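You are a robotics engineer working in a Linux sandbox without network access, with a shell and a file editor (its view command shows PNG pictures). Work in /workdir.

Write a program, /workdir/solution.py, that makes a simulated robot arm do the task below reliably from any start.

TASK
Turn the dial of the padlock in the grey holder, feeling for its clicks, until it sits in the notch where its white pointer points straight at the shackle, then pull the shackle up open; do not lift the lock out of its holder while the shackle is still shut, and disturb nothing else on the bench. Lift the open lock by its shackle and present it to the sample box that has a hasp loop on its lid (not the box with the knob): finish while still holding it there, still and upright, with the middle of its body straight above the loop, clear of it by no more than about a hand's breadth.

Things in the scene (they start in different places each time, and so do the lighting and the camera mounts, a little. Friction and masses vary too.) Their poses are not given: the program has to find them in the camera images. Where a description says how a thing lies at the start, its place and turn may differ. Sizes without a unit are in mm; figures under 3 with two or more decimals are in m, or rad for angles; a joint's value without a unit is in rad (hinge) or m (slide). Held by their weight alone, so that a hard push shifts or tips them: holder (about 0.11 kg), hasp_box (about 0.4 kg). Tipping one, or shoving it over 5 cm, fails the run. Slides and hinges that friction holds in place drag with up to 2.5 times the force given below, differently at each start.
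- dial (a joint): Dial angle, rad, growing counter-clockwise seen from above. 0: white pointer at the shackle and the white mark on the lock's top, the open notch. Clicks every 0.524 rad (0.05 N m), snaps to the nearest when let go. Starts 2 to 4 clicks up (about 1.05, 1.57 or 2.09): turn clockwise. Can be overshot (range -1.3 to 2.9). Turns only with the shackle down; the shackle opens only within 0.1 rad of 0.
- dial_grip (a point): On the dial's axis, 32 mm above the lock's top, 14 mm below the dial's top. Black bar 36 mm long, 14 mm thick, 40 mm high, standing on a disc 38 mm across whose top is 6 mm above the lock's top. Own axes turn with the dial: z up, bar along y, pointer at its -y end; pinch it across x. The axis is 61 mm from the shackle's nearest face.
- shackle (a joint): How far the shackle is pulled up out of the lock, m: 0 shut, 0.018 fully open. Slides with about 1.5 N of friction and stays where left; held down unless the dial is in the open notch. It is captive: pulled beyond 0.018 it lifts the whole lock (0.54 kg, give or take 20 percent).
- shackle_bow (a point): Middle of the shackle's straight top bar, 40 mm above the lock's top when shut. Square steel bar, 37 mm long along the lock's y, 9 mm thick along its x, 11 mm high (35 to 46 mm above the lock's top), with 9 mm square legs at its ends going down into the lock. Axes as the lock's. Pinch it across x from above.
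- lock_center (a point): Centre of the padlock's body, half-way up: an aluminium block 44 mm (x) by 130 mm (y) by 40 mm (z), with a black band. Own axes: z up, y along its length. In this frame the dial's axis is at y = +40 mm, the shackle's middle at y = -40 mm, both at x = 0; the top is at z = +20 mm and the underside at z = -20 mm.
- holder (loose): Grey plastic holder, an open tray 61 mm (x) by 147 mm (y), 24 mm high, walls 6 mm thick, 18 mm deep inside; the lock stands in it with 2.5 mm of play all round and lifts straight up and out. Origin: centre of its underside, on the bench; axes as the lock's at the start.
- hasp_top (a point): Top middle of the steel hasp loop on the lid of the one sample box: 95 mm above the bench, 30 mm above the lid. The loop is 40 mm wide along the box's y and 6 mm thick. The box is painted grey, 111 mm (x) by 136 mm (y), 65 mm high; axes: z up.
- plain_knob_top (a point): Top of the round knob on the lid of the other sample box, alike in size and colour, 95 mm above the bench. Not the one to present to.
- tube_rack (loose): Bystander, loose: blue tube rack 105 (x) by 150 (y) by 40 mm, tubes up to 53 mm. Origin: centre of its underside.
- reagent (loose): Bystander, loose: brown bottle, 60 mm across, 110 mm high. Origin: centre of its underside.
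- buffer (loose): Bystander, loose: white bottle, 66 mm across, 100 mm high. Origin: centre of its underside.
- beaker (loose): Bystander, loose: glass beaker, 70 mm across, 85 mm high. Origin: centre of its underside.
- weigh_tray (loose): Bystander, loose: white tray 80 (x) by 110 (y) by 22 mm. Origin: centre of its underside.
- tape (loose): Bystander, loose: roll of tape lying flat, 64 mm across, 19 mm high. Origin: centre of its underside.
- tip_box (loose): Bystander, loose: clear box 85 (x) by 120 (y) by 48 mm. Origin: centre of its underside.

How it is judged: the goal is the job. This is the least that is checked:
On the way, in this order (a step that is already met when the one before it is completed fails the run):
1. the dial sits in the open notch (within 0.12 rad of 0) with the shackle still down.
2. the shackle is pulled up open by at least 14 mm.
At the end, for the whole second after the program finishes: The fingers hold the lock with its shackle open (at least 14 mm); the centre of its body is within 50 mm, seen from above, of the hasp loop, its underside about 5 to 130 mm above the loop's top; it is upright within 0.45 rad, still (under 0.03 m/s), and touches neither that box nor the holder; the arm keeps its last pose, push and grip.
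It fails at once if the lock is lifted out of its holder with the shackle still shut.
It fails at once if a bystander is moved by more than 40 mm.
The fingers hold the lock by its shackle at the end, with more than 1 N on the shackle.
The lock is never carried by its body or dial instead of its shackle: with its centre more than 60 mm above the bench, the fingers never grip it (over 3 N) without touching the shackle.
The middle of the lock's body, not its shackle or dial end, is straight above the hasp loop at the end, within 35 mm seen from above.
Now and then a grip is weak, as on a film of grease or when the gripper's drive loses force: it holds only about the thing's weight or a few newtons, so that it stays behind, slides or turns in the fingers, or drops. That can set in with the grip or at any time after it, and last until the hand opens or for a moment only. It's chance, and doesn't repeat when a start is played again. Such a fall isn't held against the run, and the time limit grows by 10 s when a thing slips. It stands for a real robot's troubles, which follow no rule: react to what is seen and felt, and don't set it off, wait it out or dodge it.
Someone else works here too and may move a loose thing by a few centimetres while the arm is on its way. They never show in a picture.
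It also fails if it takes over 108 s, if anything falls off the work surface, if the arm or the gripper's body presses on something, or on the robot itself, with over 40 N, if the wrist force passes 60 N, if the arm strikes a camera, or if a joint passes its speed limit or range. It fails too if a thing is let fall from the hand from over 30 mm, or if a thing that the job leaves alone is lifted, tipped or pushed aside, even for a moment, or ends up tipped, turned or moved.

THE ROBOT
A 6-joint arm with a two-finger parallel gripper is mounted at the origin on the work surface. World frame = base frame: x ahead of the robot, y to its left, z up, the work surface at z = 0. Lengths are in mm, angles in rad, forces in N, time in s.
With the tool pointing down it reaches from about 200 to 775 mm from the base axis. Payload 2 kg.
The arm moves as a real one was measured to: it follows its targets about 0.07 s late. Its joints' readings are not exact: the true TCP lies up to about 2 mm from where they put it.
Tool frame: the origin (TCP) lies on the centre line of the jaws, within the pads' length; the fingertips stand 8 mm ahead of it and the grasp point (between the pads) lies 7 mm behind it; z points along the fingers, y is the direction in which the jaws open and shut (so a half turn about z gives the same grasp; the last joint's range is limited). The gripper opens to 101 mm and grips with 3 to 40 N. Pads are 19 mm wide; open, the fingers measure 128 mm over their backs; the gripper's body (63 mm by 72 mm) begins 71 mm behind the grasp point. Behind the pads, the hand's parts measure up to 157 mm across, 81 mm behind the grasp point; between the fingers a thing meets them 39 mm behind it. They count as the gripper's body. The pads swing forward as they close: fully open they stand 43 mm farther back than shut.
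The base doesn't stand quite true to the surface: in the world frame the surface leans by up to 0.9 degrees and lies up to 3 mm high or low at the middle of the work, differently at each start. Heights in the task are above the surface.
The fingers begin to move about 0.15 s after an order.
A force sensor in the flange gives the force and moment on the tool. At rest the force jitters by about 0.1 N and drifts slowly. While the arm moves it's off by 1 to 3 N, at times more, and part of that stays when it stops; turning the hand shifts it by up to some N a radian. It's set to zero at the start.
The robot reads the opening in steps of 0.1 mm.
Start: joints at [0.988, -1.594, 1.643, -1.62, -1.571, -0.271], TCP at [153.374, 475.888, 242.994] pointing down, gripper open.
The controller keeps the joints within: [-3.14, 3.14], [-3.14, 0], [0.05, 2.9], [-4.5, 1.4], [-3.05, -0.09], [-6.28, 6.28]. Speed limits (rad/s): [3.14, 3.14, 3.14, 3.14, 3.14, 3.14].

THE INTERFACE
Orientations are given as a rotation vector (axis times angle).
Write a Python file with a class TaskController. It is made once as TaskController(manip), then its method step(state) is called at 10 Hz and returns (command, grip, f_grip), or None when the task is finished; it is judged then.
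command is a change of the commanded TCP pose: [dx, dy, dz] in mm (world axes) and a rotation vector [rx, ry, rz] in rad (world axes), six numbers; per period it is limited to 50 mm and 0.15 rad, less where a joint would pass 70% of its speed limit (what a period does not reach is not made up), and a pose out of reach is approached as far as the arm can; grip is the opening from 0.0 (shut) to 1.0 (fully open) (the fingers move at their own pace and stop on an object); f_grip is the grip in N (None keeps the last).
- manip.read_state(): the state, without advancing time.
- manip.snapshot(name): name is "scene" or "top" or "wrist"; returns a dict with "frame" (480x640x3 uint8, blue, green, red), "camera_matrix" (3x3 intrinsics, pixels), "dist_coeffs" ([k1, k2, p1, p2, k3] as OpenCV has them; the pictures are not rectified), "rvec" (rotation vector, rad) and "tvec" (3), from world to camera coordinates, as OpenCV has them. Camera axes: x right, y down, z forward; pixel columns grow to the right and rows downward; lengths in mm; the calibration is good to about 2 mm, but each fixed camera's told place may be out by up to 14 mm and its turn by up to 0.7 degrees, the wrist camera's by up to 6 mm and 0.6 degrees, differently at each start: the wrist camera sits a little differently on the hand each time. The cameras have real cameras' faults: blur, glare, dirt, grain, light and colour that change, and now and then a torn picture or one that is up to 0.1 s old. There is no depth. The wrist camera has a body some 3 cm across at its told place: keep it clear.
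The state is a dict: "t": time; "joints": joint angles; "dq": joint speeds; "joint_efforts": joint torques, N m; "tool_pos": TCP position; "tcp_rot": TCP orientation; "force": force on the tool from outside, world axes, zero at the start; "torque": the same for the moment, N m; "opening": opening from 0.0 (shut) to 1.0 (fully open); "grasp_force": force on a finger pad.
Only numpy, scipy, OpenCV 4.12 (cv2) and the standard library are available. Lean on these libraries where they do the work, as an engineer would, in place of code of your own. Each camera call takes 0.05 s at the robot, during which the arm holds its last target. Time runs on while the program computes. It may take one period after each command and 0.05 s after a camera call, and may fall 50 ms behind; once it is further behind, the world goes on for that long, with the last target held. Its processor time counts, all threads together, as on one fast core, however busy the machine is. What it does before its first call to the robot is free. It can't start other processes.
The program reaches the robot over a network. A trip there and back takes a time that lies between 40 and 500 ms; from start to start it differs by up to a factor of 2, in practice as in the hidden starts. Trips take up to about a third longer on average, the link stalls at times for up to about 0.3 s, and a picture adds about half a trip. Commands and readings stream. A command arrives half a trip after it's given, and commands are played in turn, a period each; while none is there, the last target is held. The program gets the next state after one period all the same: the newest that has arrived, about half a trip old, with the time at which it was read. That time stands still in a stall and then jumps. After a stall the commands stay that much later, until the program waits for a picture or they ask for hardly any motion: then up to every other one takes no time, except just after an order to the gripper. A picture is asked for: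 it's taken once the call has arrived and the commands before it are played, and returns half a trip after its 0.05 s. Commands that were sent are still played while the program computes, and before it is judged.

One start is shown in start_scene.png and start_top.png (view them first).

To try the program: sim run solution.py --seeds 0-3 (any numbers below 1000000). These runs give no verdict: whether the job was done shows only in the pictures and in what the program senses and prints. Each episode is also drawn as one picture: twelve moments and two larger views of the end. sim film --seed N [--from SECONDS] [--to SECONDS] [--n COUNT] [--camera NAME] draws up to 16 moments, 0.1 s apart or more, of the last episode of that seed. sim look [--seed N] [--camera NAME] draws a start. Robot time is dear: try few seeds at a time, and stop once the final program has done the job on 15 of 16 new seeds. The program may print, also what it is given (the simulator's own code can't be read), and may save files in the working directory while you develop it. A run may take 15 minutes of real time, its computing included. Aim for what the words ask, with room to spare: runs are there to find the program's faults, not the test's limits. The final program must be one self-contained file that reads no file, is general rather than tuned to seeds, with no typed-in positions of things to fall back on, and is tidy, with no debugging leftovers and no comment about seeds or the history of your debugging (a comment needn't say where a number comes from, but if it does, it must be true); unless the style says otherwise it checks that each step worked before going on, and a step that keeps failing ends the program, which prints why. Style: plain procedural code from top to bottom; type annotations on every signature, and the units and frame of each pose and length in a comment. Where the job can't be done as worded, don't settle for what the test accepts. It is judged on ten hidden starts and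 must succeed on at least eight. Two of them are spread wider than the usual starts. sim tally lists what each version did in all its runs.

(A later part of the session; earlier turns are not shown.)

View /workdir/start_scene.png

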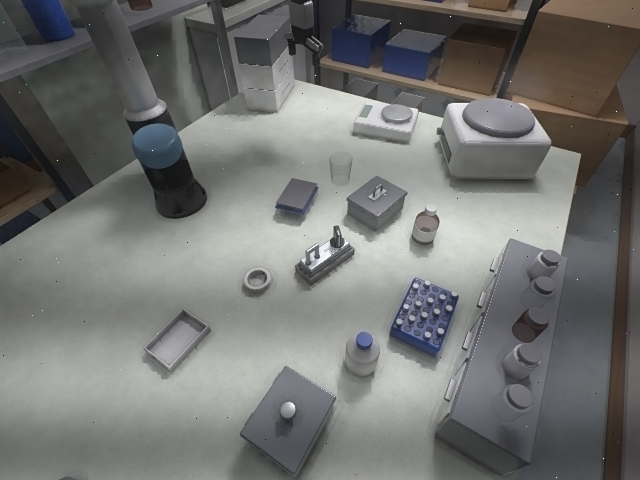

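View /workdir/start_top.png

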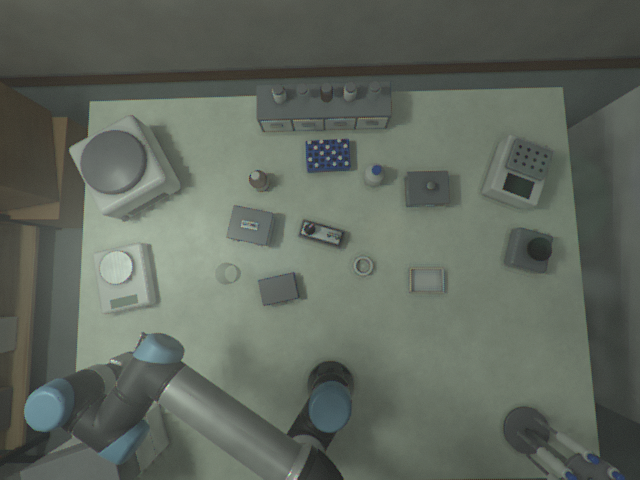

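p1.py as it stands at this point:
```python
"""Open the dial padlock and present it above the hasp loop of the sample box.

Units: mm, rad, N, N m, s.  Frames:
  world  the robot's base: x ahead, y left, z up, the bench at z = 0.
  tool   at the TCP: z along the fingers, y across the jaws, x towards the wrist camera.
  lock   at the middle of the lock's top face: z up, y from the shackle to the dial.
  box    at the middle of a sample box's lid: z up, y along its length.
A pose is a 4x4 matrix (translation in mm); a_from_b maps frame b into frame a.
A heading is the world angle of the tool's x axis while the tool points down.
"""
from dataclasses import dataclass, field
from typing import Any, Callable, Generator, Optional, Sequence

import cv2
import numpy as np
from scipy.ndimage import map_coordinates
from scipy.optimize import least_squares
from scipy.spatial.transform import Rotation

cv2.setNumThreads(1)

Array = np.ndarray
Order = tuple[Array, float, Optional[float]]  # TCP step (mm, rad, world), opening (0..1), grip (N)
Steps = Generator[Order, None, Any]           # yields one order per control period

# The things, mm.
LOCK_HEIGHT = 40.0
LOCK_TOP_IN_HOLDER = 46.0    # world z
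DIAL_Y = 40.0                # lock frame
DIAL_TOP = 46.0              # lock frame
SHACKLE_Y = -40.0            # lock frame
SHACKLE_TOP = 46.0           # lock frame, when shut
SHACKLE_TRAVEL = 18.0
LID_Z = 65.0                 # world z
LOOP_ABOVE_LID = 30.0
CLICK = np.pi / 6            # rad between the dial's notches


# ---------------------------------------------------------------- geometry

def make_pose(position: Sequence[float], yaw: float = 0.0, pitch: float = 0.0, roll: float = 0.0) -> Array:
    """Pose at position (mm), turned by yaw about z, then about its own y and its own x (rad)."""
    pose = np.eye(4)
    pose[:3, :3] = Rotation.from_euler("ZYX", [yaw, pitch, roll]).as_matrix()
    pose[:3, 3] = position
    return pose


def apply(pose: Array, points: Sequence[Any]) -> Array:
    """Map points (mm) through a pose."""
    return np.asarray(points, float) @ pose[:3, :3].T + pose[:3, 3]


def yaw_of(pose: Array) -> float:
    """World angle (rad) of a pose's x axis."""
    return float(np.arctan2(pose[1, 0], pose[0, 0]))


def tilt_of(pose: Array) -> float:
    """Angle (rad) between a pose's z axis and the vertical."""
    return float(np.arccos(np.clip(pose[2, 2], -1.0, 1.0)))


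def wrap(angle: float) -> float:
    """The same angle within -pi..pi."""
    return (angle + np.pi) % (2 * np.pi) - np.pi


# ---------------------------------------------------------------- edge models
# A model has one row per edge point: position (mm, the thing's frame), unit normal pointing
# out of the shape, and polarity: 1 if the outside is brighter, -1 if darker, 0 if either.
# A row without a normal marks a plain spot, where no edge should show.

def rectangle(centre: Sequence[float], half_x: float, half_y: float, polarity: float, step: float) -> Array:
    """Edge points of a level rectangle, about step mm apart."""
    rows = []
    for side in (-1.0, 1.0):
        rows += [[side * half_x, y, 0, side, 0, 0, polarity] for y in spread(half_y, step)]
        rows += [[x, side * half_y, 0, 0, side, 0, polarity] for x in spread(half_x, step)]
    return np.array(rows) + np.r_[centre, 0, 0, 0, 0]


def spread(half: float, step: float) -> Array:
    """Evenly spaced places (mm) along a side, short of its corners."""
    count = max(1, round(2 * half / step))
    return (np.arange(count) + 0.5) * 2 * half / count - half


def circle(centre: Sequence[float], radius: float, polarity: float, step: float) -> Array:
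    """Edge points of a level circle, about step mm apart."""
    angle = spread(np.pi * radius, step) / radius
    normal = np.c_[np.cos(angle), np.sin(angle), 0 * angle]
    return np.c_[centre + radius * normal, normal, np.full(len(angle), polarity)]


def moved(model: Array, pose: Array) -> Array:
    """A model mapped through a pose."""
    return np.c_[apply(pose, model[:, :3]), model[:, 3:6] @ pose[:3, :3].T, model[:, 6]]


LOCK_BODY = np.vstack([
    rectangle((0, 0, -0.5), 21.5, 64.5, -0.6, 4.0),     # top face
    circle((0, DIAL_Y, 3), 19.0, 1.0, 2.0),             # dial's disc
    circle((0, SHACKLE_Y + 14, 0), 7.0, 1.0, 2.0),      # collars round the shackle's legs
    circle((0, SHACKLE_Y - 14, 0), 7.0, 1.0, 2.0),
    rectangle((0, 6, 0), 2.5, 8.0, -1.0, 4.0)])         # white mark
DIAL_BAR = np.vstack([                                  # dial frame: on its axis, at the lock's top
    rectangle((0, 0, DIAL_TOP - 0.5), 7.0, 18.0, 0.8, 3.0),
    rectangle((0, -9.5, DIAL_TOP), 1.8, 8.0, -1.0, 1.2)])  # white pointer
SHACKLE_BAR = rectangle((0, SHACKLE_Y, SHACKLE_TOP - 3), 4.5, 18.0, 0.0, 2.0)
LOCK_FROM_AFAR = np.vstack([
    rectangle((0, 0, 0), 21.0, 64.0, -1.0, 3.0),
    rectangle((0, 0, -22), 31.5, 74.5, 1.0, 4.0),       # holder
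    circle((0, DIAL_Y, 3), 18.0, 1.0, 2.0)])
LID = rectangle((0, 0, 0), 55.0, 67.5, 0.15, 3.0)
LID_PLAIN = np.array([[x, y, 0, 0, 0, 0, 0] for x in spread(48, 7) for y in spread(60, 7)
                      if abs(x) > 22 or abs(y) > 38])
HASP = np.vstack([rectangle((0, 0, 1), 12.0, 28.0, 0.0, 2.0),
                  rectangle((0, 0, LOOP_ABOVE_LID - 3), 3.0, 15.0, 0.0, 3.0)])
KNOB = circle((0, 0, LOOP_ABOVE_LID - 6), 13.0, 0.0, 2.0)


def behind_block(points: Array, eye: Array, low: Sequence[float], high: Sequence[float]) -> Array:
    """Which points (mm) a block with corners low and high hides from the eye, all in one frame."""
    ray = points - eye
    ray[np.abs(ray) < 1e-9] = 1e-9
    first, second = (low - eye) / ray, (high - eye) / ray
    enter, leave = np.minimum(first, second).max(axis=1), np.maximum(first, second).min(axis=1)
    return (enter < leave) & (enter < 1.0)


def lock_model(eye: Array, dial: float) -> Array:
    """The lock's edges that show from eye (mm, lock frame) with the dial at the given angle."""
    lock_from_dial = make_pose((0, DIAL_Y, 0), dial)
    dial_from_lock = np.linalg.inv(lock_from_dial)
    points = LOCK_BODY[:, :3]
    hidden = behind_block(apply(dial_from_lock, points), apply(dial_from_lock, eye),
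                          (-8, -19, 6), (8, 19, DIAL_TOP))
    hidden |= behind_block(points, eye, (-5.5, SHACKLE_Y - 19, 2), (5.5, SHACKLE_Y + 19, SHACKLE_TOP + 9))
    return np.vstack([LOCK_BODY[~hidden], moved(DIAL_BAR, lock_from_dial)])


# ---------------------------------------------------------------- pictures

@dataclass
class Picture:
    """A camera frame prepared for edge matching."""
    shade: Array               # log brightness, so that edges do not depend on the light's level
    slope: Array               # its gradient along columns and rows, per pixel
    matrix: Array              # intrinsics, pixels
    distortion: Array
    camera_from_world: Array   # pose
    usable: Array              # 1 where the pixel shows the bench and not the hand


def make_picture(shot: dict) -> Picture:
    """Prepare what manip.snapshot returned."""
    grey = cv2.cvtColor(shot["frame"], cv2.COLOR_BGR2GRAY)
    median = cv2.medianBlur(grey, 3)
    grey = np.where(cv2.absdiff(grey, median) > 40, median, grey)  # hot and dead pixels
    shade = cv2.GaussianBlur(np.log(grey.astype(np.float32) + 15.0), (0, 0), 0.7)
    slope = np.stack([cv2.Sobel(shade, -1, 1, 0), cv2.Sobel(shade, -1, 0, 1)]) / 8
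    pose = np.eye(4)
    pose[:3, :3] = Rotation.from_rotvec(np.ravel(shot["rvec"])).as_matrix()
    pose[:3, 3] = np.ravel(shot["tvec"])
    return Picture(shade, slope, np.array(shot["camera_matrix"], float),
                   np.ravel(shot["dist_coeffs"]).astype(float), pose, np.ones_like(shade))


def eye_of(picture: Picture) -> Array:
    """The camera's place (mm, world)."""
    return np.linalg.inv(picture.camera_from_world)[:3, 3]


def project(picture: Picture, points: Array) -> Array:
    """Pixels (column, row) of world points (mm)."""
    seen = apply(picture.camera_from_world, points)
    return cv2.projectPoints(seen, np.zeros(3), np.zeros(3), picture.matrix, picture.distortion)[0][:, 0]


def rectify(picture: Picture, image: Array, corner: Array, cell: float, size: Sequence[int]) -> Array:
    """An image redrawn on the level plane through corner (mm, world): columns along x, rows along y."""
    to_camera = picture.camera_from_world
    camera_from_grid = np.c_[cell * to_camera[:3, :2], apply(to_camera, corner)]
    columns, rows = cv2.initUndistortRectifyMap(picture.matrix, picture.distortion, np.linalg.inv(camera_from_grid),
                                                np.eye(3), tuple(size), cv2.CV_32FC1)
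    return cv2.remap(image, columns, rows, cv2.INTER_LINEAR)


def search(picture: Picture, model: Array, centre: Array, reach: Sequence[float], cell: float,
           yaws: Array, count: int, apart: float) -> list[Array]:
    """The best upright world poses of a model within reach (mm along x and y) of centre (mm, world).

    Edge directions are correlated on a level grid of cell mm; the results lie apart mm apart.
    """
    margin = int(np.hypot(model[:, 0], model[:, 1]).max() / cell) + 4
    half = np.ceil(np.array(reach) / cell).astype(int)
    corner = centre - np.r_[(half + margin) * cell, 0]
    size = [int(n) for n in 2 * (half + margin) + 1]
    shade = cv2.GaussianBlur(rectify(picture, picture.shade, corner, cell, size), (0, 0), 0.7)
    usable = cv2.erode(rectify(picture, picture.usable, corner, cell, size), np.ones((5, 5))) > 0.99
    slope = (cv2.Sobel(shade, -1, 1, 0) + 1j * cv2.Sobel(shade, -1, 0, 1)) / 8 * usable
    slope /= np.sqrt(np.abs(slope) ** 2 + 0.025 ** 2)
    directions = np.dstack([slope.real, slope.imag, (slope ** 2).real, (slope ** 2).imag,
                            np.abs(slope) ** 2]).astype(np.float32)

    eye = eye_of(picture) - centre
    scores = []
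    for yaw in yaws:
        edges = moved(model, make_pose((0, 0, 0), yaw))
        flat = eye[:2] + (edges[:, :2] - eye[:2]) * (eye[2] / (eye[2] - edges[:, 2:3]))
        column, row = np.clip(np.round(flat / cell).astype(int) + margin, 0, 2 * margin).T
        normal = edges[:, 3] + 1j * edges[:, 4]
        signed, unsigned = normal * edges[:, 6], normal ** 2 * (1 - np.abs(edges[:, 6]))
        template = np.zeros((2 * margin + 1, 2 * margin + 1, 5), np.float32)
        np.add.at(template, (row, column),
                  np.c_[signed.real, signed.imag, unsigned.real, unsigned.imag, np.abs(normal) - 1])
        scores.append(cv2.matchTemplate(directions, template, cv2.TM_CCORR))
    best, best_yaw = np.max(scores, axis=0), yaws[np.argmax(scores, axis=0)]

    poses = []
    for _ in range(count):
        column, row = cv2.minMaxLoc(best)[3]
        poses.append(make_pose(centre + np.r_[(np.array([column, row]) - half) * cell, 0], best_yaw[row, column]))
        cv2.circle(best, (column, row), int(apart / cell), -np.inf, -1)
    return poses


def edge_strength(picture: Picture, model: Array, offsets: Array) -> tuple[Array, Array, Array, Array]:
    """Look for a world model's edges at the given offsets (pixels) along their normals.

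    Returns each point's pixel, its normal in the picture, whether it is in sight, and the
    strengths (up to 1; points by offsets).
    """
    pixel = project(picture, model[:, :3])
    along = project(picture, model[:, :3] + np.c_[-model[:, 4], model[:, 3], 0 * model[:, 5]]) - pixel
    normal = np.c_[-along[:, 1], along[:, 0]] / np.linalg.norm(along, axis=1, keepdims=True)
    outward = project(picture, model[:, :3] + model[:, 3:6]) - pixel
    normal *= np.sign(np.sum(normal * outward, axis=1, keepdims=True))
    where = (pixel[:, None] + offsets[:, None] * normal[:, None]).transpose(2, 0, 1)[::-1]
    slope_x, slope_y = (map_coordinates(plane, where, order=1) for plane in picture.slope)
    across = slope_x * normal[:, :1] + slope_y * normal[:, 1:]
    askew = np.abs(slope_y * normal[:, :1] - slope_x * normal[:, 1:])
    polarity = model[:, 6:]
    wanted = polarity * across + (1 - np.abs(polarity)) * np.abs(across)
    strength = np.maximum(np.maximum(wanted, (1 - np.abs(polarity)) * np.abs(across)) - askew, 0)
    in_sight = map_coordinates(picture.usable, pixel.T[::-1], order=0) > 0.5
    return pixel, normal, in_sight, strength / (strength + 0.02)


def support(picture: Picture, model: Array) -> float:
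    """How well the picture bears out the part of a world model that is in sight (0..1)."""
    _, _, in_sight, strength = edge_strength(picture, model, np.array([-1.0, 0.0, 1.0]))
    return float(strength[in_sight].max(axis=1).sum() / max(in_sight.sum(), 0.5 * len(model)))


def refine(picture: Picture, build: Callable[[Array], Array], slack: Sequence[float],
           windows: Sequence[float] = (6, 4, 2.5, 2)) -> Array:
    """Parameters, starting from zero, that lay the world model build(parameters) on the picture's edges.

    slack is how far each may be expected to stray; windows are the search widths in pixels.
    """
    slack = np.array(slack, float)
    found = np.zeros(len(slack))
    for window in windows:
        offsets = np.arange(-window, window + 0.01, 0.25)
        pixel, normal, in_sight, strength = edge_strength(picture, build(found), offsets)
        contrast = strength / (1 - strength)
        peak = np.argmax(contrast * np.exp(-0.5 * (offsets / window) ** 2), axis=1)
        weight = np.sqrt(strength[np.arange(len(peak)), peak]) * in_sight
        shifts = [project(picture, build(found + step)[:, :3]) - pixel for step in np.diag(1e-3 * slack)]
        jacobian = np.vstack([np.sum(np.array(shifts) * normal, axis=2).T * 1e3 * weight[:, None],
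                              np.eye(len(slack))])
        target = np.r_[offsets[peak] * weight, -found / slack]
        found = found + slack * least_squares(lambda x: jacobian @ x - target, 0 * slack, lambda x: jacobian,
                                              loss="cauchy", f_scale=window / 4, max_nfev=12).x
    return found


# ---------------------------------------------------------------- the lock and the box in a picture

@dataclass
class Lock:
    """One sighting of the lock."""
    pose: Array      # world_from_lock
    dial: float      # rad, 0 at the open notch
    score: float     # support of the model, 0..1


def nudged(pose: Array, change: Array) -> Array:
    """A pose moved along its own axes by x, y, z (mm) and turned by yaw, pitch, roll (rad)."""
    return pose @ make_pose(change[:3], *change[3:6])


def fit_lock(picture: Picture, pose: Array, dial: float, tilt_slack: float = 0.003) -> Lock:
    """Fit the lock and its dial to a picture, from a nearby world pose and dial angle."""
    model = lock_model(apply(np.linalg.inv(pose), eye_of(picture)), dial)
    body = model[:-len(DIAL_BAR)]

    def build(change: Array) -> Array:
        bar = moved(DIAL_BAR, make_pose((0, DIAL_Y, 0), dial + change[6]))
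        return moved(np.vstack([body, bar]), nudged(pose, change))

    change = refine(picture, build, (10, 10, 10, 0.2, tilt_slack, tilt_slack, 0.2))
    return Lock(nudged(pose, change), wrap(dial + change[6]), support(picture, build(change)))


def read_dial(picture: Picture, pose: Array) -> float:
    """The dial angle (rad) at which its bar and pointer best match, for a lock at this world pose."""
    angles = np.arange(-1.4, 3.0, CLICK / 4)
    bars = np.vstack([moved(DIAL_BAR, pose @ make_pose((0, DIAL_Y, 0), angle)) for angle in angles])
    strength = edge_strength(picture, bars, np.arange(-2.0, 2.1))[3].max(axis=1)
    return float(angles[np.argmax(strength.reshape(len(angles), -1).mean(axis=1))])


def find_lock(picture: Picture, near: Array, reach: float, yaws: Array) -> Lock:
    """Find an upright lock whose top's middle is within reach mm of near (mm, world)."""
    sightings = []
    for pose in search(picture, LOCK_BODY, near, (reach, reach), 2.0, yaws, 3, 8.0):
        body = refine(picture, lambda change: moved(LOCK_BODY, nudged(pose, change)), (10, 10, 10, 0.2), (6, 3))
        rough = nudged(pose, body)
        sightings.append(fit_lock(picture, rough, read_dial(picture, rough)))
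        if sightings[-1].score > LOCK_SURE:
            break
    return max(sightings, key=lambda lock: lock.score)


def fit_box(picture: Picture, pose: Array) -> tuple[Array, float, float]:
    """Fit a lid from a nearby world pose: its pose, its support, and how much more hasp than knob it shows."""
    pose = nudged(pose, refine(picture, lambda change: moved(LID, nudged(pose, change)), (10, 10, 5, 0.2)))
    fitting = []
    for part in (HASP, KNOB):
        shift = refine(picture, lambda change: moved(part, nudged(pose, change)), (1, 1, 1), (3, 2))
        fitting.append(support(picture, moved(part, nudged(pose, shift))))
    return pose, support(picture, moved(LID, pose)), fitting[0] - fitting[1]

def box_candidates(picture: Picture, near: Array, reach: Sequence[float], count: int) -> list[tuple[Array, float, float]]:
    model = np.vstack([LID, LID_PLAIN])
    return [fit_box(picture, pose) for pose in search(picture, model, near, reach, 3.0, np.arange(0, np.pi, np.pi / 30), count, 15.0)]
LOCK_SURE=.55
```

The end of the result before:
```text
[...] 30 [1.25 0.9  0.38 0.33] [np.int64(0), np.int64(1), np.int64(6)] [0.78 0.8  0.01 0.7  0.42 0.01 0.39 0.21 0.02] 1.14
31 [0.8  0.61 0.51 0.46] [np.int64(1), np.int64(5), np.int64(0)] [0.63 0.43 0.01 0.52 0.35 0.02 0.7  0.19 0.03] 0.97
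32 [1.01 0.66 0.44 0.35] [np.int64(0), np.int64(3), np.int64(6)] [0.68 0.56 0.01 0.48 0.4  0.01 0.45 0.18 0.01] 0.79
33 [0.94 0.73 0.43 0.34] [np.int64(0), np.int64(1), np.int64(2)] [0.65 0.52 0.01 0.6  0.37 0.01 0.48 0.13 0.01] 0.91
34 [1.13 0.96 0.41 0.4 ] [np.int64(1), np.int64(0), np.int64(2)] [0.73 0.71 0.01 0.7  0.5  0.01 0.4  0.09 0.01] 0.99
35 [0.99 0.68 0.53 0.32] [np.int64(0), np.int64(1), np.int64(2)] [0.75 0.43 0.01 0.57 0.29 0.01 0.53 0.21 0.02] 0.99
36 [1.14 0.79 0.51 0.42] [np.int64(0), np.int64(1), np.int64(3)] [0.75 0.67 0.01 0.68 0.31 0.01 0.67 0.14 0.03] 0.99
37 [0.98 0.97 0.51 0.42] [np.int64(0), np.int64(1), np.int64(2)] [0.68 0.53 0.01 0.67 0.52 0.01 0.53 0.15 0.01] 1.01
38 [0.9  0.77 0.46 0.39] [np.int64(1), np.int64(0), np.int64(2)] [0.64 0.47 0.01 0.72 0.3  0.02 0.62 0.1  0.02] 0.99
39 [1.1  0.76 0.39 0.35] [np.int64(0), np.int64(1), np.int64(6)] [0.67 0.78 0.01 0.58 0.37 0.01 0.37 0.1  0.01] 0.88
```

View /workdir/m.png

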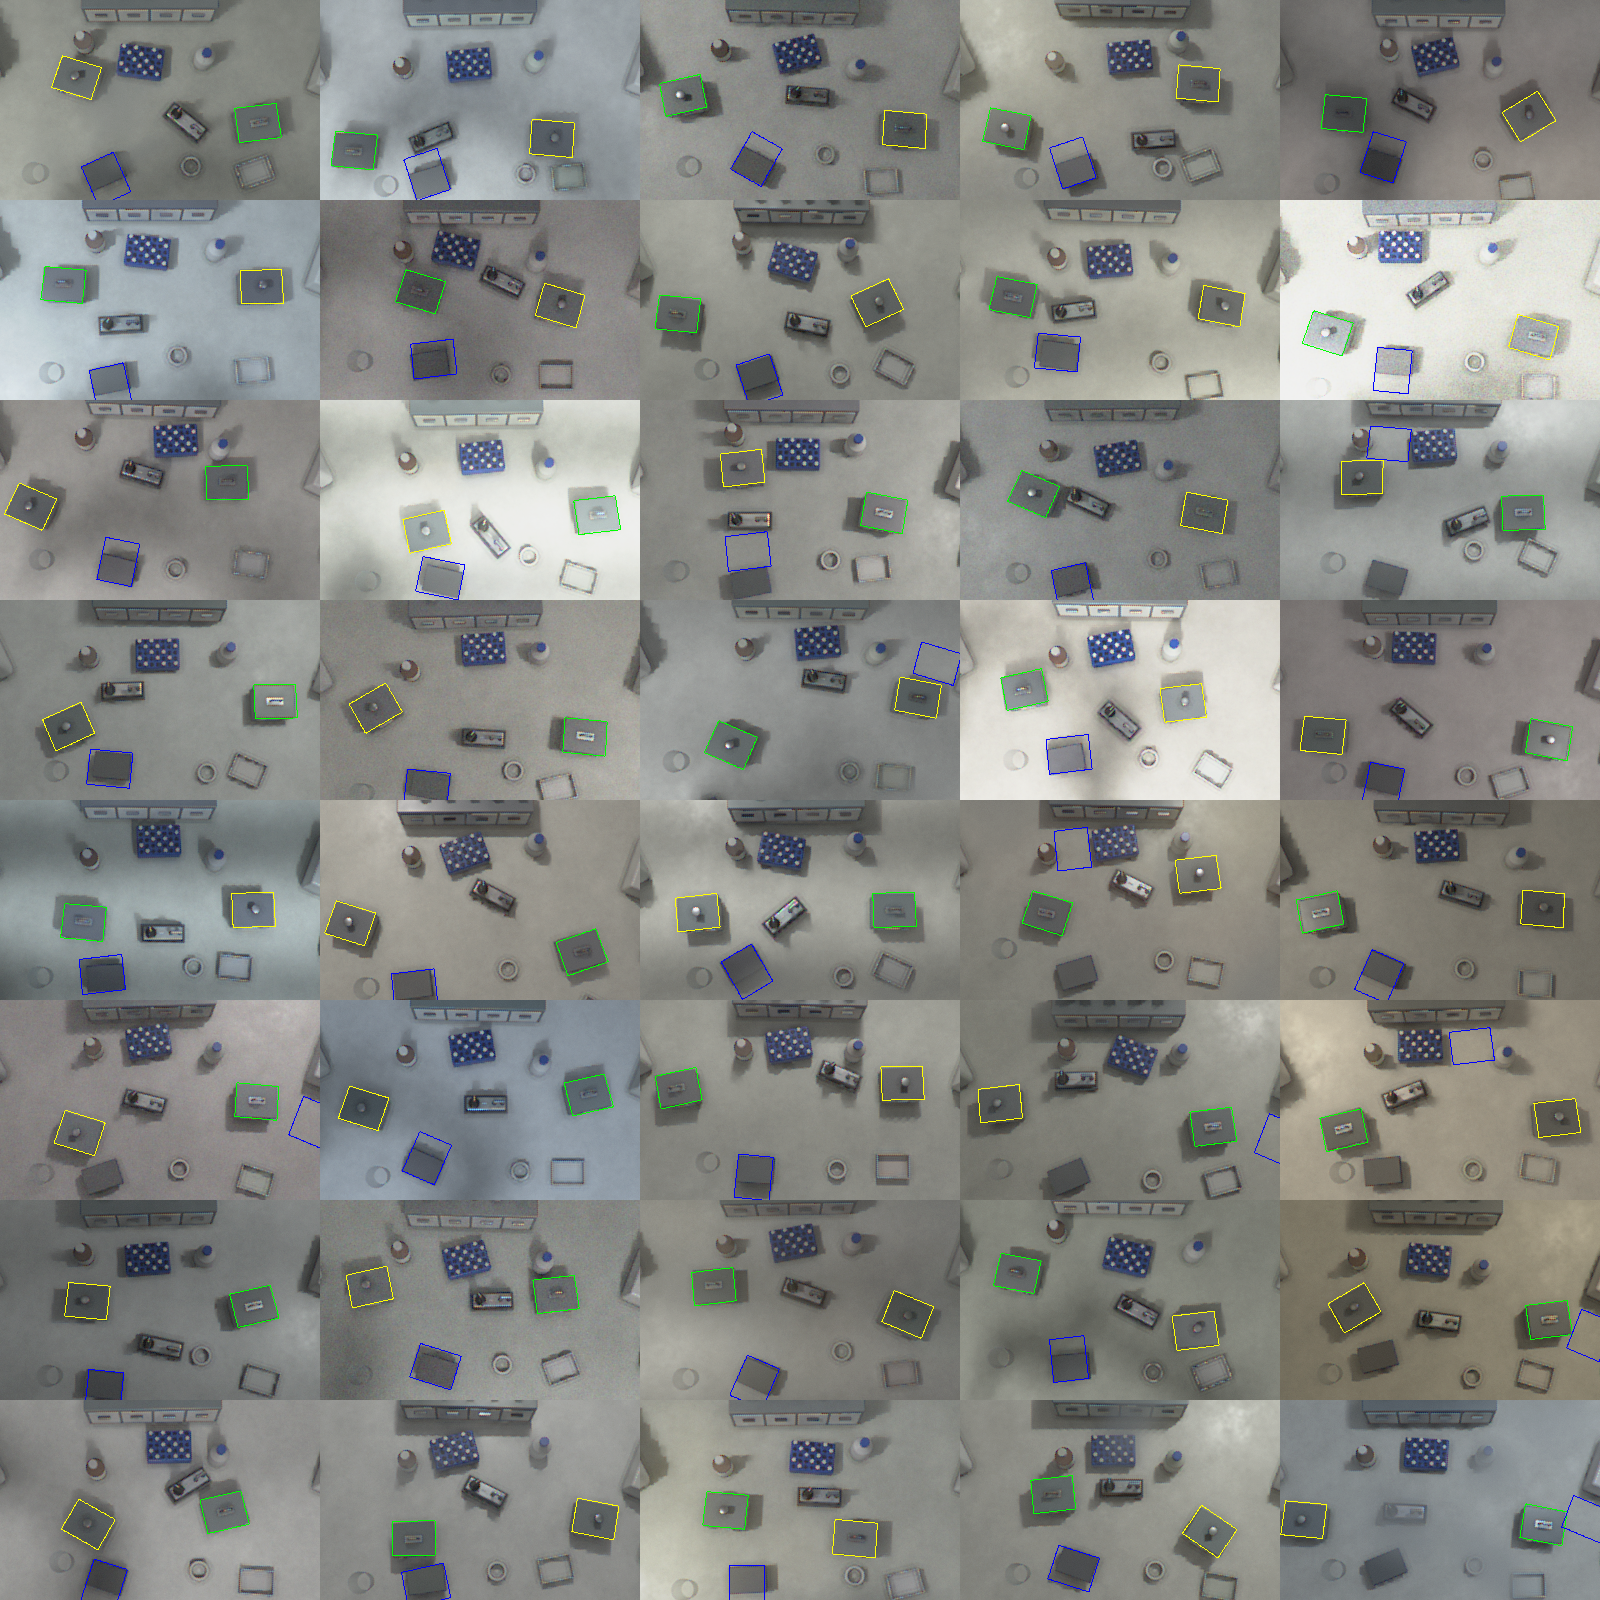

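```bash
cd /workdir; python3 - <<'E'
s=open('p1.py').read()
s=s[:s.index("def fit_box(")]
s+='''def find_lids(picture: Picture, near: Array, reach: Sequence[float], tries: int) -> list[Array]:
    """World poses of likely box lids within reach (mm along x and y) of near (mm, world), best first."""
    def likeness(pose: Array) -> float:
        plain = project(picture, apply(pose, LID_PLAIN[:, :3])).T[::-1]
        texture = np.mean(map_coordinates(steepness, plain, order=1))
        return support(picture, moved(LID, pose)) + 0.7 * support(picture, moved(HASP, pose)) - 10 * texture

    steepness = np.hypot(*picture.slope) * picture.usable
    poses = search(picture, np.vstack([LID, LID_PLAIN]), near, reach, 3.0, np.arange(0, np.pi, np.pi / 30), tries, 15.0)
    lids: list[Array] = []
    for pose in sorted(poses, key=likeness, reverse=True):
        if all(np.linalg.norm(pose[:3, 3] - lid[:3, 3]) > 90 for lid in lids):
            lids.append(pose)
    return lids


def fit_lid(picture: Picture, pose: Array) -> tuple[Array, float]:
    """Fit a lid to a picture from a nearby world pose; returns its world pose and its support."""
    pose = nudged(pose, refine(picture, lambda change: moved(LID, nudged(pose, change)), (10, 10, 4, 0.2)))
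    return pose, support(picture, moved(LID, pose))


def part_support(picture: Picture, part: Array, lid: Array) -> float:
    """How well the picture shows a part (box frame) on the lid at this world pose (0..1)."""
    change = refine(picture, lambda change: moved(part, nudged(lid, change)), (1, 1, 1), (3, 2))
    return support(picture, moved(part, nudged(lid, change)))


'''
s=s.replace("""

# ---------------------------------------------------------------- geometry""","""
# The hand.
FULL_OPENING = 101.0         # mm
SPEED = 260.0                # mm/s, peak in free space
TURN_SPEED = 1.3             # rad/s, peak in free space
PERIOD = 0.1                 # s
VIEW_POINT = (45.0, -18.0)   # mm, tool x and y: what lies there is well framed by the wrist camera
LOCK_VIEW_HEIGHT = 56.0      # mm from the lock's top up to the TCP, fingers open
BOX_VIEW_Z = 165.0           # mm, world z of the TCP
HOVER = 68.0                 # mm from the lock's top up to the TCP: the fingertips clear the dial
DIAL_PINCH = (0.0, DIAL_Y, 26.0)      # mm, lock frame: the TCP on the dial's bar
SHACKLE_PINCH = (0.0, -31.0, 22.0)    # mm, lock frame, shackle shut: the pads cover the bar and the inner leg
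DIAL_GRIP = 20.0             # N
SHACKLE_GRIP = 40.0          # N
CLEARANCE = 50.0             # mm from the loop's top up to the presented lock's underside

# Least support (0..1) at which a fit is believed.
LOCK_SURE = 0.58
LID_SURE = 0.5


# ---------------------------------------------------------------- geometry""")
open('p1.py','w').write(s)
E
cat > p2.py <<'E'
# ---------------------------------------------------------------- moving and looking

class GiveUp(Exception):
    """A step kept failing; the message says which."""


@dataclass
class Robot:
    """What the program knows of the robot."""
    manip: Any
    state: dict
    target: Array                # commanded world_from_tool
    opening: float = 1.0         # commanded, 0..1
    grip: float = DIAL_GRIP      # commanded, N
    camera_shift: Array = field(default_factory=lambda: np.zeros(3))  # mm, tool frame: true minus told place


def hand_pose(position: Sequence[float], heading: float) -> Array:
    """world_from_tool with the TCP at position (mm, world), pointing down."""
    return make_pose(position, heading, 0.0, np.pi)


def measured_pose(state: dict) -> Array:
    """world_from_tool as the robot reads it."""
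    pose = make_pose(state["tool_pos"])
    pose[:3, :3] = Rotation.from_rotvec(state["tcp_rot"]).as_matrix()
    return pose


def raised(pose: Array, height: float) -> Array:
    """A world pose, height mm higher."""
    return make_pose((0, 0, height)) @ pose


def gap(robot: Robot) -> float:
    """Distance between the pads, mm."""
    return FULL_OPENING * robot.state["opening"]


def order(robot: Robot, pose: Array) -> Order:
    """The order that takes the commanded pose to this world pose in one period."""
    turn = Rotation.from_matrix(pose[:3, :3] @ robot.target[:3, :3].T).as_rotvec()
    step = np.r_[pose[:3, 3] - robot.target[:3, 3], turn]
    robot.target = pose
    return step, robot.opening, robot.grip


def wait(robot: Robot, periods: int) -> Steps:
    """Hold the commanded pose."""
    for _ in range(periods):
        yield order(robot, robot.target)


def move(robot: Robot, goal: Array, speed: float = SPEED, turn_speed: float = TURN_SPEED,
         stop: Callable[[], bool] = lambda: False) -> Steps:
    """Move smoothly in a straight line to a world pose; returns False if stop() cut it short."""
    start, end = (np.r_[pose[:3, 3], Rotation.from_matrix(pose[:3, :3] @ np.diag([1, -1, -1])).as_euler("ZYX")]
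                  for pose in (robot.target, goal))
    start[3] += 2 * np.pi * round((robot.state["joints"][0] - robot.state["joints"][5] - start[3]) / (2 * np.pi))
    end[3] = start[3] + wrap(end[3] - start[3])
    if abs(end[3]) > 1.4 * np.pi:  # go the long way round, to keep the last joint within its range
        end[3] = wrap(end[3])
    cruise = max(np.linalg.norm((end - start)[:3]) / speed, np.linalg.norm((end - start)[3:]) / turn_speed) / PERIOD
    count = int(np.ceil(cruise)) + 3
    pace = np.minimum(np.minimum(np.arange(count) + 0.5, count - 0.5 - np.arange(count)), 3.0)
    for share in np.cumsum(pace) / pace.sum():
        if stop():
            return False
        now = start + share * (end - start)
        yield order(robot, make_pose(now[:3], now[3], now[4], now[5] + np.pi))
    return True


def settle(robot: Robot) -> Steps:
    """Wait until the readings show the arm at rest at the commanded pose."""
    for _ in range(20):
        yield from wait(robot, 1)
        error = np.linalg.inv(robot.target) @ measured_pose(robot.state)
        if np.linalg.norm(error[:3, 3]) < 0.6 and Rotation.from_matrix(error[:3, :3]).magnitude() < 0.005:
            return
    robot.target = measured_pose(robot.state)  # the pose was out of reach


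def set_fingers(robot: Robot, width: float, grip: float) -> Steps:
    """Move the fingers to width (mm) and wait until they are there or have stopped on something."""
    robot.opening, robot.grip = width / FULL_OPENING, grip
    gaps = []
    for _ in range(25):
        yield from wait(robot, 1)
        gaps.append(gap(robot))
        stopped = len(gaps) > 3 and np.ptp(gaps[-3:]) < 0.25 and gaps[-1] > width and robot.state["grasp_force"] > 1.0
        if abs(gaps[-1] - width) < 1.5 or stopped:
            return


def look(robot: Robot) -> Steps:
    """Take a wrist picture at rest; returns it with the camera's place corrected and the hand masked."""
    yield from settle(robot)
    picture = make_picture(robot.manip.snapshot("wrist"))
    picture.camera_from_world = picture.camera_from_world @ make_pose(-robot.target[:3, :3] @ robot.camera_shift)
    mask_hand(picture, robot.target, gap(robot))
    return picture


def mask_block(picture: Picture, pose: Array, corners: Sequence[Any]) -> None:
    """Mark as unusable the outline of corners (mm) given in the frame with this world pose."""
    outline = cv2.convexHull(project(picture, apply(pose, corners)).round().astype(np.int32))
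    cv2.fillConvexPoly(picture.usable, outline, 0.0)


def mask_hand(picture: Picture, world_from_tool: Array, width: float) -> None:
    """Mark the fingers, width mm apart, and the hand behind them as unusable."""
    tip = 8.0 - 43.0 * (width / FULL_OPENING) ** 2.5  # mm, tool z: the pads swing back as they open
    for side in (-1, 1):
        inner = side * (width / 2 - 2)
        mask_block(picture, world_from_tool,
                   [(x, inner + side * out, tip - back) for x in (-12, 12)
                    for out, back in ((0, -2), (16, -2), (30, 30), (36, 55), (0, 55))])
    picture.usable[365:] = 0.0


def view_pose(point: Array, heading: float, z: float) -> Array:
    """world_from_tool, at world height z (mm), from which the wrist camera frames point (mm, world)."""
    return hand_pose((point[0], point[1], z), heading) @ make_pose((-VIEW_POINT[0], -VIEW_POINT[1], 0))


def descend(robot: Robot, goal: Array) -> Steps:
    """Lower the hand to a world pose; if it meets something, back off and return False."""
    above, resting = robot.target, robot.state["force"][2]

    def blocked() -> bool:
        return robot.state["force"][2] - resting > 9.0

    if (yield from move(robot, goal, 45.0, stop=blocked)):
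        yield from settle(robot)
        if not blocked():
            return True
    report(robot, "the fingers met something on the way down")
    yield from move(robot, above)
    return False


def report(robot: Robot, message: str) -> None:
    """Print a line of progress."""
    print(f"{robot.state['t']:5.1f} s  {message}")


# ---------------------------------------------------------------- finding the things

def survey(robot: Robot) -> tuple[Array, list[Array]]:
    """Rough world poses of the lock and of the likely box lids, from the overhead camera."""
    centre, reach = np.array([500.0, 0.0, 0.0]), (280.0, 560.0)  # mm, world: the bench that the arm can reach
    for _ in range(3):
        picture = make_picture(robot.manip.snapshot("top"))
        lock = search(picture, LOCK_FROM_AFAR, centre + (0, 0, LOCK_TOP_IN_HOLDER), reach, 3.5,
                      np.arange(0, 2 * np.pi, np.pi / 24), 1, 0.0)[0]
        if support(picture, moved(LOCK_FROM_AFAR, lock)) > 0.48:
            return lock, find_lids(picture, centre + (0, 0, LID_Z), reach, 16)
    raise GiveUp("the overhead camera shows no lock")


def choose_box(robot: Robot, lids: list[Array]) -> Steps:
    """Look closely at the likely lids until one shows the hasp; returns its world pose."""
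    for rough in 2 * lids[:3]:
        bearing = np.arctan2(rough[1, 3], rough[0, 3])
        heading = bearing + np.clip(wrap(yaw_of(robot.target) - bearing), -1.3, 1.3)
        yield from move(robot, view_pose(rough[:3, 3], heading, BOX_VIEW_Z))
        picture = yield from look(robot)
        lid, score = fit_lid(picture, find_lids(picture, rough[:3, 3], (70, 70), 3)[0])
        hasp, knob = part_support(picture, HASP, lid), part_support(picture, KNOB, lid)
        report(robot, f"lid at {lid[:2, 3].round()}: match {score:.2f}, hasp {hasp:.2f}, knob {knob:.2f}")
        if score > LID_SURE and hasp > max(knob, 0.25):
            return lid
    raise GiveUp("no box shows a hasp loop")


def view_lock(robot: Robot, rough: Array, heading: float) -> Steps:
    """Look down on the lock, expected at the world pose rough, with the fingers open; returns a Lock."""
    robot.opening = 1.0
    for attempt in range(3):
        yield from move(robot, view_pose(rough[:3, 3], heading, rough[2, 3] + LOCK_VIEW_HEIGHT + 30 * attempt))
        yield from set_fingers(robot, FULL_OPENING, robot.grip)
        picture = yield from look(robot)
        swing = np.pi if attempt else 0.5
        lock = find_lock(picture, rough[:3, 3], 60.0 + 30 * attempt, yaw_of(rough) + np.arange(-swing, swing, 0.07))
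        report(robot, f"lock at {lock.pose[:3, 3].round(1)}, yaw {yaw_of(lock.pose):.2f}, "
                      f"dial {lock.dial:.2f}, match {lock.score:.2f}")
        if lock.score > LOCK_SURE:
            return lock
    raise GiveUp("the wrist camera shows no upright lock")


def calibrate_camera(robot: Robot, rough: Array) -> Steps:
    """See the lock from three sides, which tells the camera's true place on the hand; returns a Lock."""
    bearing = np.arctan2(rough[1, 3], rough[0, 3])
    views = []
    for turn in (-1, 0, 1, 0, -1, 0, 1):
        lock = yield from view_lock(robot, rough, bearing + turn * np.pi / 2)
        rough = make_pose((*lock.pose[:2, 3], LOCK_TOP_IN_HOLDER), yaw_of(lock.pose))
        views.append((turn, lock, robot.target))
        if len({view[0] for view in views[-3:]}) < 3:
            continue
        # Seen place = true place - tool axes * camera shift.
        design = np.vstack([np.c_[np.eye(2), -tool[:2, :2]] for _, _, tool in views[-3:]])
        seen = np.array([apply(sighting.pose, (0, DIAL_Y / 2, 0)) for _, sighting, _ in views[-3:]])
        solution = np.linalg.lstsq(design, seen[:, :2].ravel(), rcond=None)[0]
        misfit = np.abs(design @ solution - seen[:, :2].ravel()).max()
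        if misfit < 1.5:
            robot.camera_shift = np.r_[solution[2:], seen[:, 2].mean() - LOCK_TOP_IN_HOLDER]
            report(robot, f"wrist camera is off by {robot.camera_shift.round(1)} mm, misfit {misfit:.1f} mm")
            lock.pose = make_pose(robot.target[:3, :3] @ robot.camera_shift) @ lock.pose
            return lock
    raise GiveUp("the views of the lock keep disagreeing")


# ---------------------------------------------------------------- the job

def reach_for(robot: Robot, lock: Lock, pinch: Array, width: float) -> Steps:
    """Put the fingers, width mm apart, round pinch (lock_from_tool); returns whether they got there."""
    goal = lock.pose @ pinch
    hover = raised(goal, HOVER - pinch[2, 3])
    yield from move(robot, hover)
    yield from set_fingers(robot, width, robot.grip)
    check = fit_lock((yield from look(robot)), lock.pose, lock.dial)
    drift = np.linalg.norm((check.pose @ pinch - goal)[:2, 3])
    report(robot, f"hover drift {drift:.1f} {(check.pose @ pinch - goal)[:3, 3].round(1)} match {check.score:.2f}")
    if check.score < LOCK_SURE or drift > 4.0:
        report(robot, "the lock is no longer where it was seen")
        return False
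    return (yield from descend(robot, goal))


def let_go(robot: Robot, width: float, lock_top: float) -> Steps:
    """Open to width (mm) and rise clear of a lock whose top is at world height lock_top (mm)."""
    yield from set_fingers(robot, width, robot.grip)
    yield from move(robot, raised(robot.target, max(0.0, lock_top + HOVER + 10 - robot.target[2, 3])), 150.0)


def turn_dial(robot: Robot, lock: Lock) -> Steps:
    """Pinch the dial's bar and turn it to the open notch."""
    pinch = hand_pose(DIAL_PINCH, lock.dial + np.pi / 2)
    if not (yield from reach_for(robot, lock, pinch, 32.0)):
        return
    yield from set_fingers(robot, 0.0, DIAL_GRIP)
    report(robot, f"dial gap {gap(robot):.1f}")
    if 10.0 < gap(robot) < 18.0:
        yield from move(robot, lock.pose @ hand_pose(DIAL_PINCH, np.pi / 2), turn_speed=0.45)
        yield from settle(robot)
    yield from let_go(robot, 32.0, lock.pose[2, 3])


def pick_up(robot: Robot, lock: Lock) -> Steps:
    pinch = hand_pose(SHACKLE_PINCH, np.pi / 2)
    if not (yield from reach_for(robot, lock, pinch, 28.0)):
        return None
    yield from set_fingers(robot, 0.0, SHACKLE_GRIP)
    report(robot, f"shackle gap {gap(robot):.1f}")
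    for up in (0, 10, 16, 100):
        yield from move(robot, raised(robot.target, up), 30.0 if up < 50 else 100)
        picture = yield from look(robot)
        rise = max(0, robot.target[2, 3] - (lock.pose @ pinch)[2, 3] - 18)
        now = fit_lock(picture, raised(lock.pose, rise), lock.dial, 0.1)
        report(robot, f"{up} {now.pose[:3, 3].round(1)} tilt {tilt_of(now.pose):.2f} {now.score:.2f}")
    return np.linalg.inv(robot.target) @ now.pose


def do_task(robot: Robot) -> Steps:
    """The whole job, from top to bottom."""
    rough, lids = survey(robot)
    lid = yield from choose_box(robot, lids)
    lock = yield from calibrate_camera(robot, rough)
    for _ in range(4):
        if abs(lock.dial) > 0.1:
            yield from turn_dial(robot, lock)
        else:
            tool_from_lock = yield from pick_up(robot, lock)
            if tool_from_lock is not None:
                goal = make_pose(lid[:3, 3] + (0, 0, 30 + CLEARANCE + 40), yaw_of(lock.pose)) @ np.linalg.inv(tool_from_lock)
                yield from move(robot, goal, 150)
                yield from look(robot)
                robot.manip.snapshot('scene'); robot.manip.snapshot('top')
                return
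        lock = yield from view_lock(robot, lock.pose, yaw_of(lock.pose) + np.pi / 2)


class TaskController:
    """Hands the job's orders to the robot, one per period."""

    def __init__(self, manip: Any) -> None:
        state = manip.read_state()
        self.robot = Robot(manip, state, measured_pose(state))
        self.steps = do_task(self.robot)

    def step(self, state: dict) -> Optional[Order]:
        self.robot.state = state
        try:
            return next(self.steps, None)
        except GiveUp as reason:
            report(self.robot, f"giving up: {reason}")
            return None
E
cat > dev.txt <<'E'

import pickle, time
_TC=TaskController
class _M:
    def __init__(s,m,o): s.m=m; s.o=o
    def read_state(s): return s.m.read_state()
    def snapshot(s,n):
        d=s.m.snapshot(n); e=dict(d); r=s.o.c.robot
        e.update(name=n,st=r.state,target=r.target.copy(),shift=r.camera_shift.copy()); s.o.shots.append(e); return d
class TaskController:
    def __init__(s,m): s.shots=[]; s.log=[]; s.c=_TC(_M(m,s))
    def step(s,st):
        s.log.append(dict(st,target=s.c.robot.target.copy()))
        o=None
        try: o=s.c.step(st)
        finally:
            if o is None or st['t']>105: pickle.dump((s.shots,s.log),open('data/last.pk','wb'))
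        return o
E
cat > go.sh <<'E'
cat p1.py p2.py > solution.py; cat solution.py dev.txt > dev.py
for s in "$@"; do rm -f data/last.pk; sim run dev.py --seeds $s | grep -v '^1 run'; mv data/last.pk data/run_$s.pk; done
E
bash go.sh 1
```

```text
seed 1: ran (40.33 s, 0.5 s of it while the program computed)
  peaks (forces smoothed over 0.04 s; joint_speed as a share of its limit): {'wrist_N': 5.99, 'joint_speed': 0.43}
  printed:
      2.7 s  lid at [417. 381.]: match 0.73, hasp 0.69, knob 0.29
      5.9 s  lock at [466.9 140.4  47. ], yaw 0.36, dial 1.59, match 0.75
      8.3 s  lock at [459.1 138.8  43.9], yaw 0.37, dial 1.59, match 0.74
     10.8 s  lock at [461.4 130.2  39.7], yaw 0.38, dial 1.58, match 0.72
     10.8 s  wrist camera is off by [ 3.8  4.5 -2.5] mm, misfit 0.3 mm
     14.0 s  hover drift 2.1 [1.6 1.3 2. ] match 0.70
     16.8 s  dial gap 13.6
     23.6 s  lock at [463.2 134.2  41.8], yaw 0.35, dial 0.01, match 0.75
     25.7 s  hover drift 0.7 [-0.6  0.2  6.3] match 0.77
     28.7 s  shackle gap 7.9
     29.2 s  0 [462.4 135.5  51.6] tilt 0.02 0.74
     30.6 s  10 [462.3 135.3  51.2] tilt 0.02 0.75
     32.4 s  16 [463.4 133.8  53.1] tilt 0.02 0.76
     34.6 s  100 [463.5 133.4 151.2] tilt 0.03 0.75
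seed 1 drawn, picture: /workdir/pics/film_7_1.png
```

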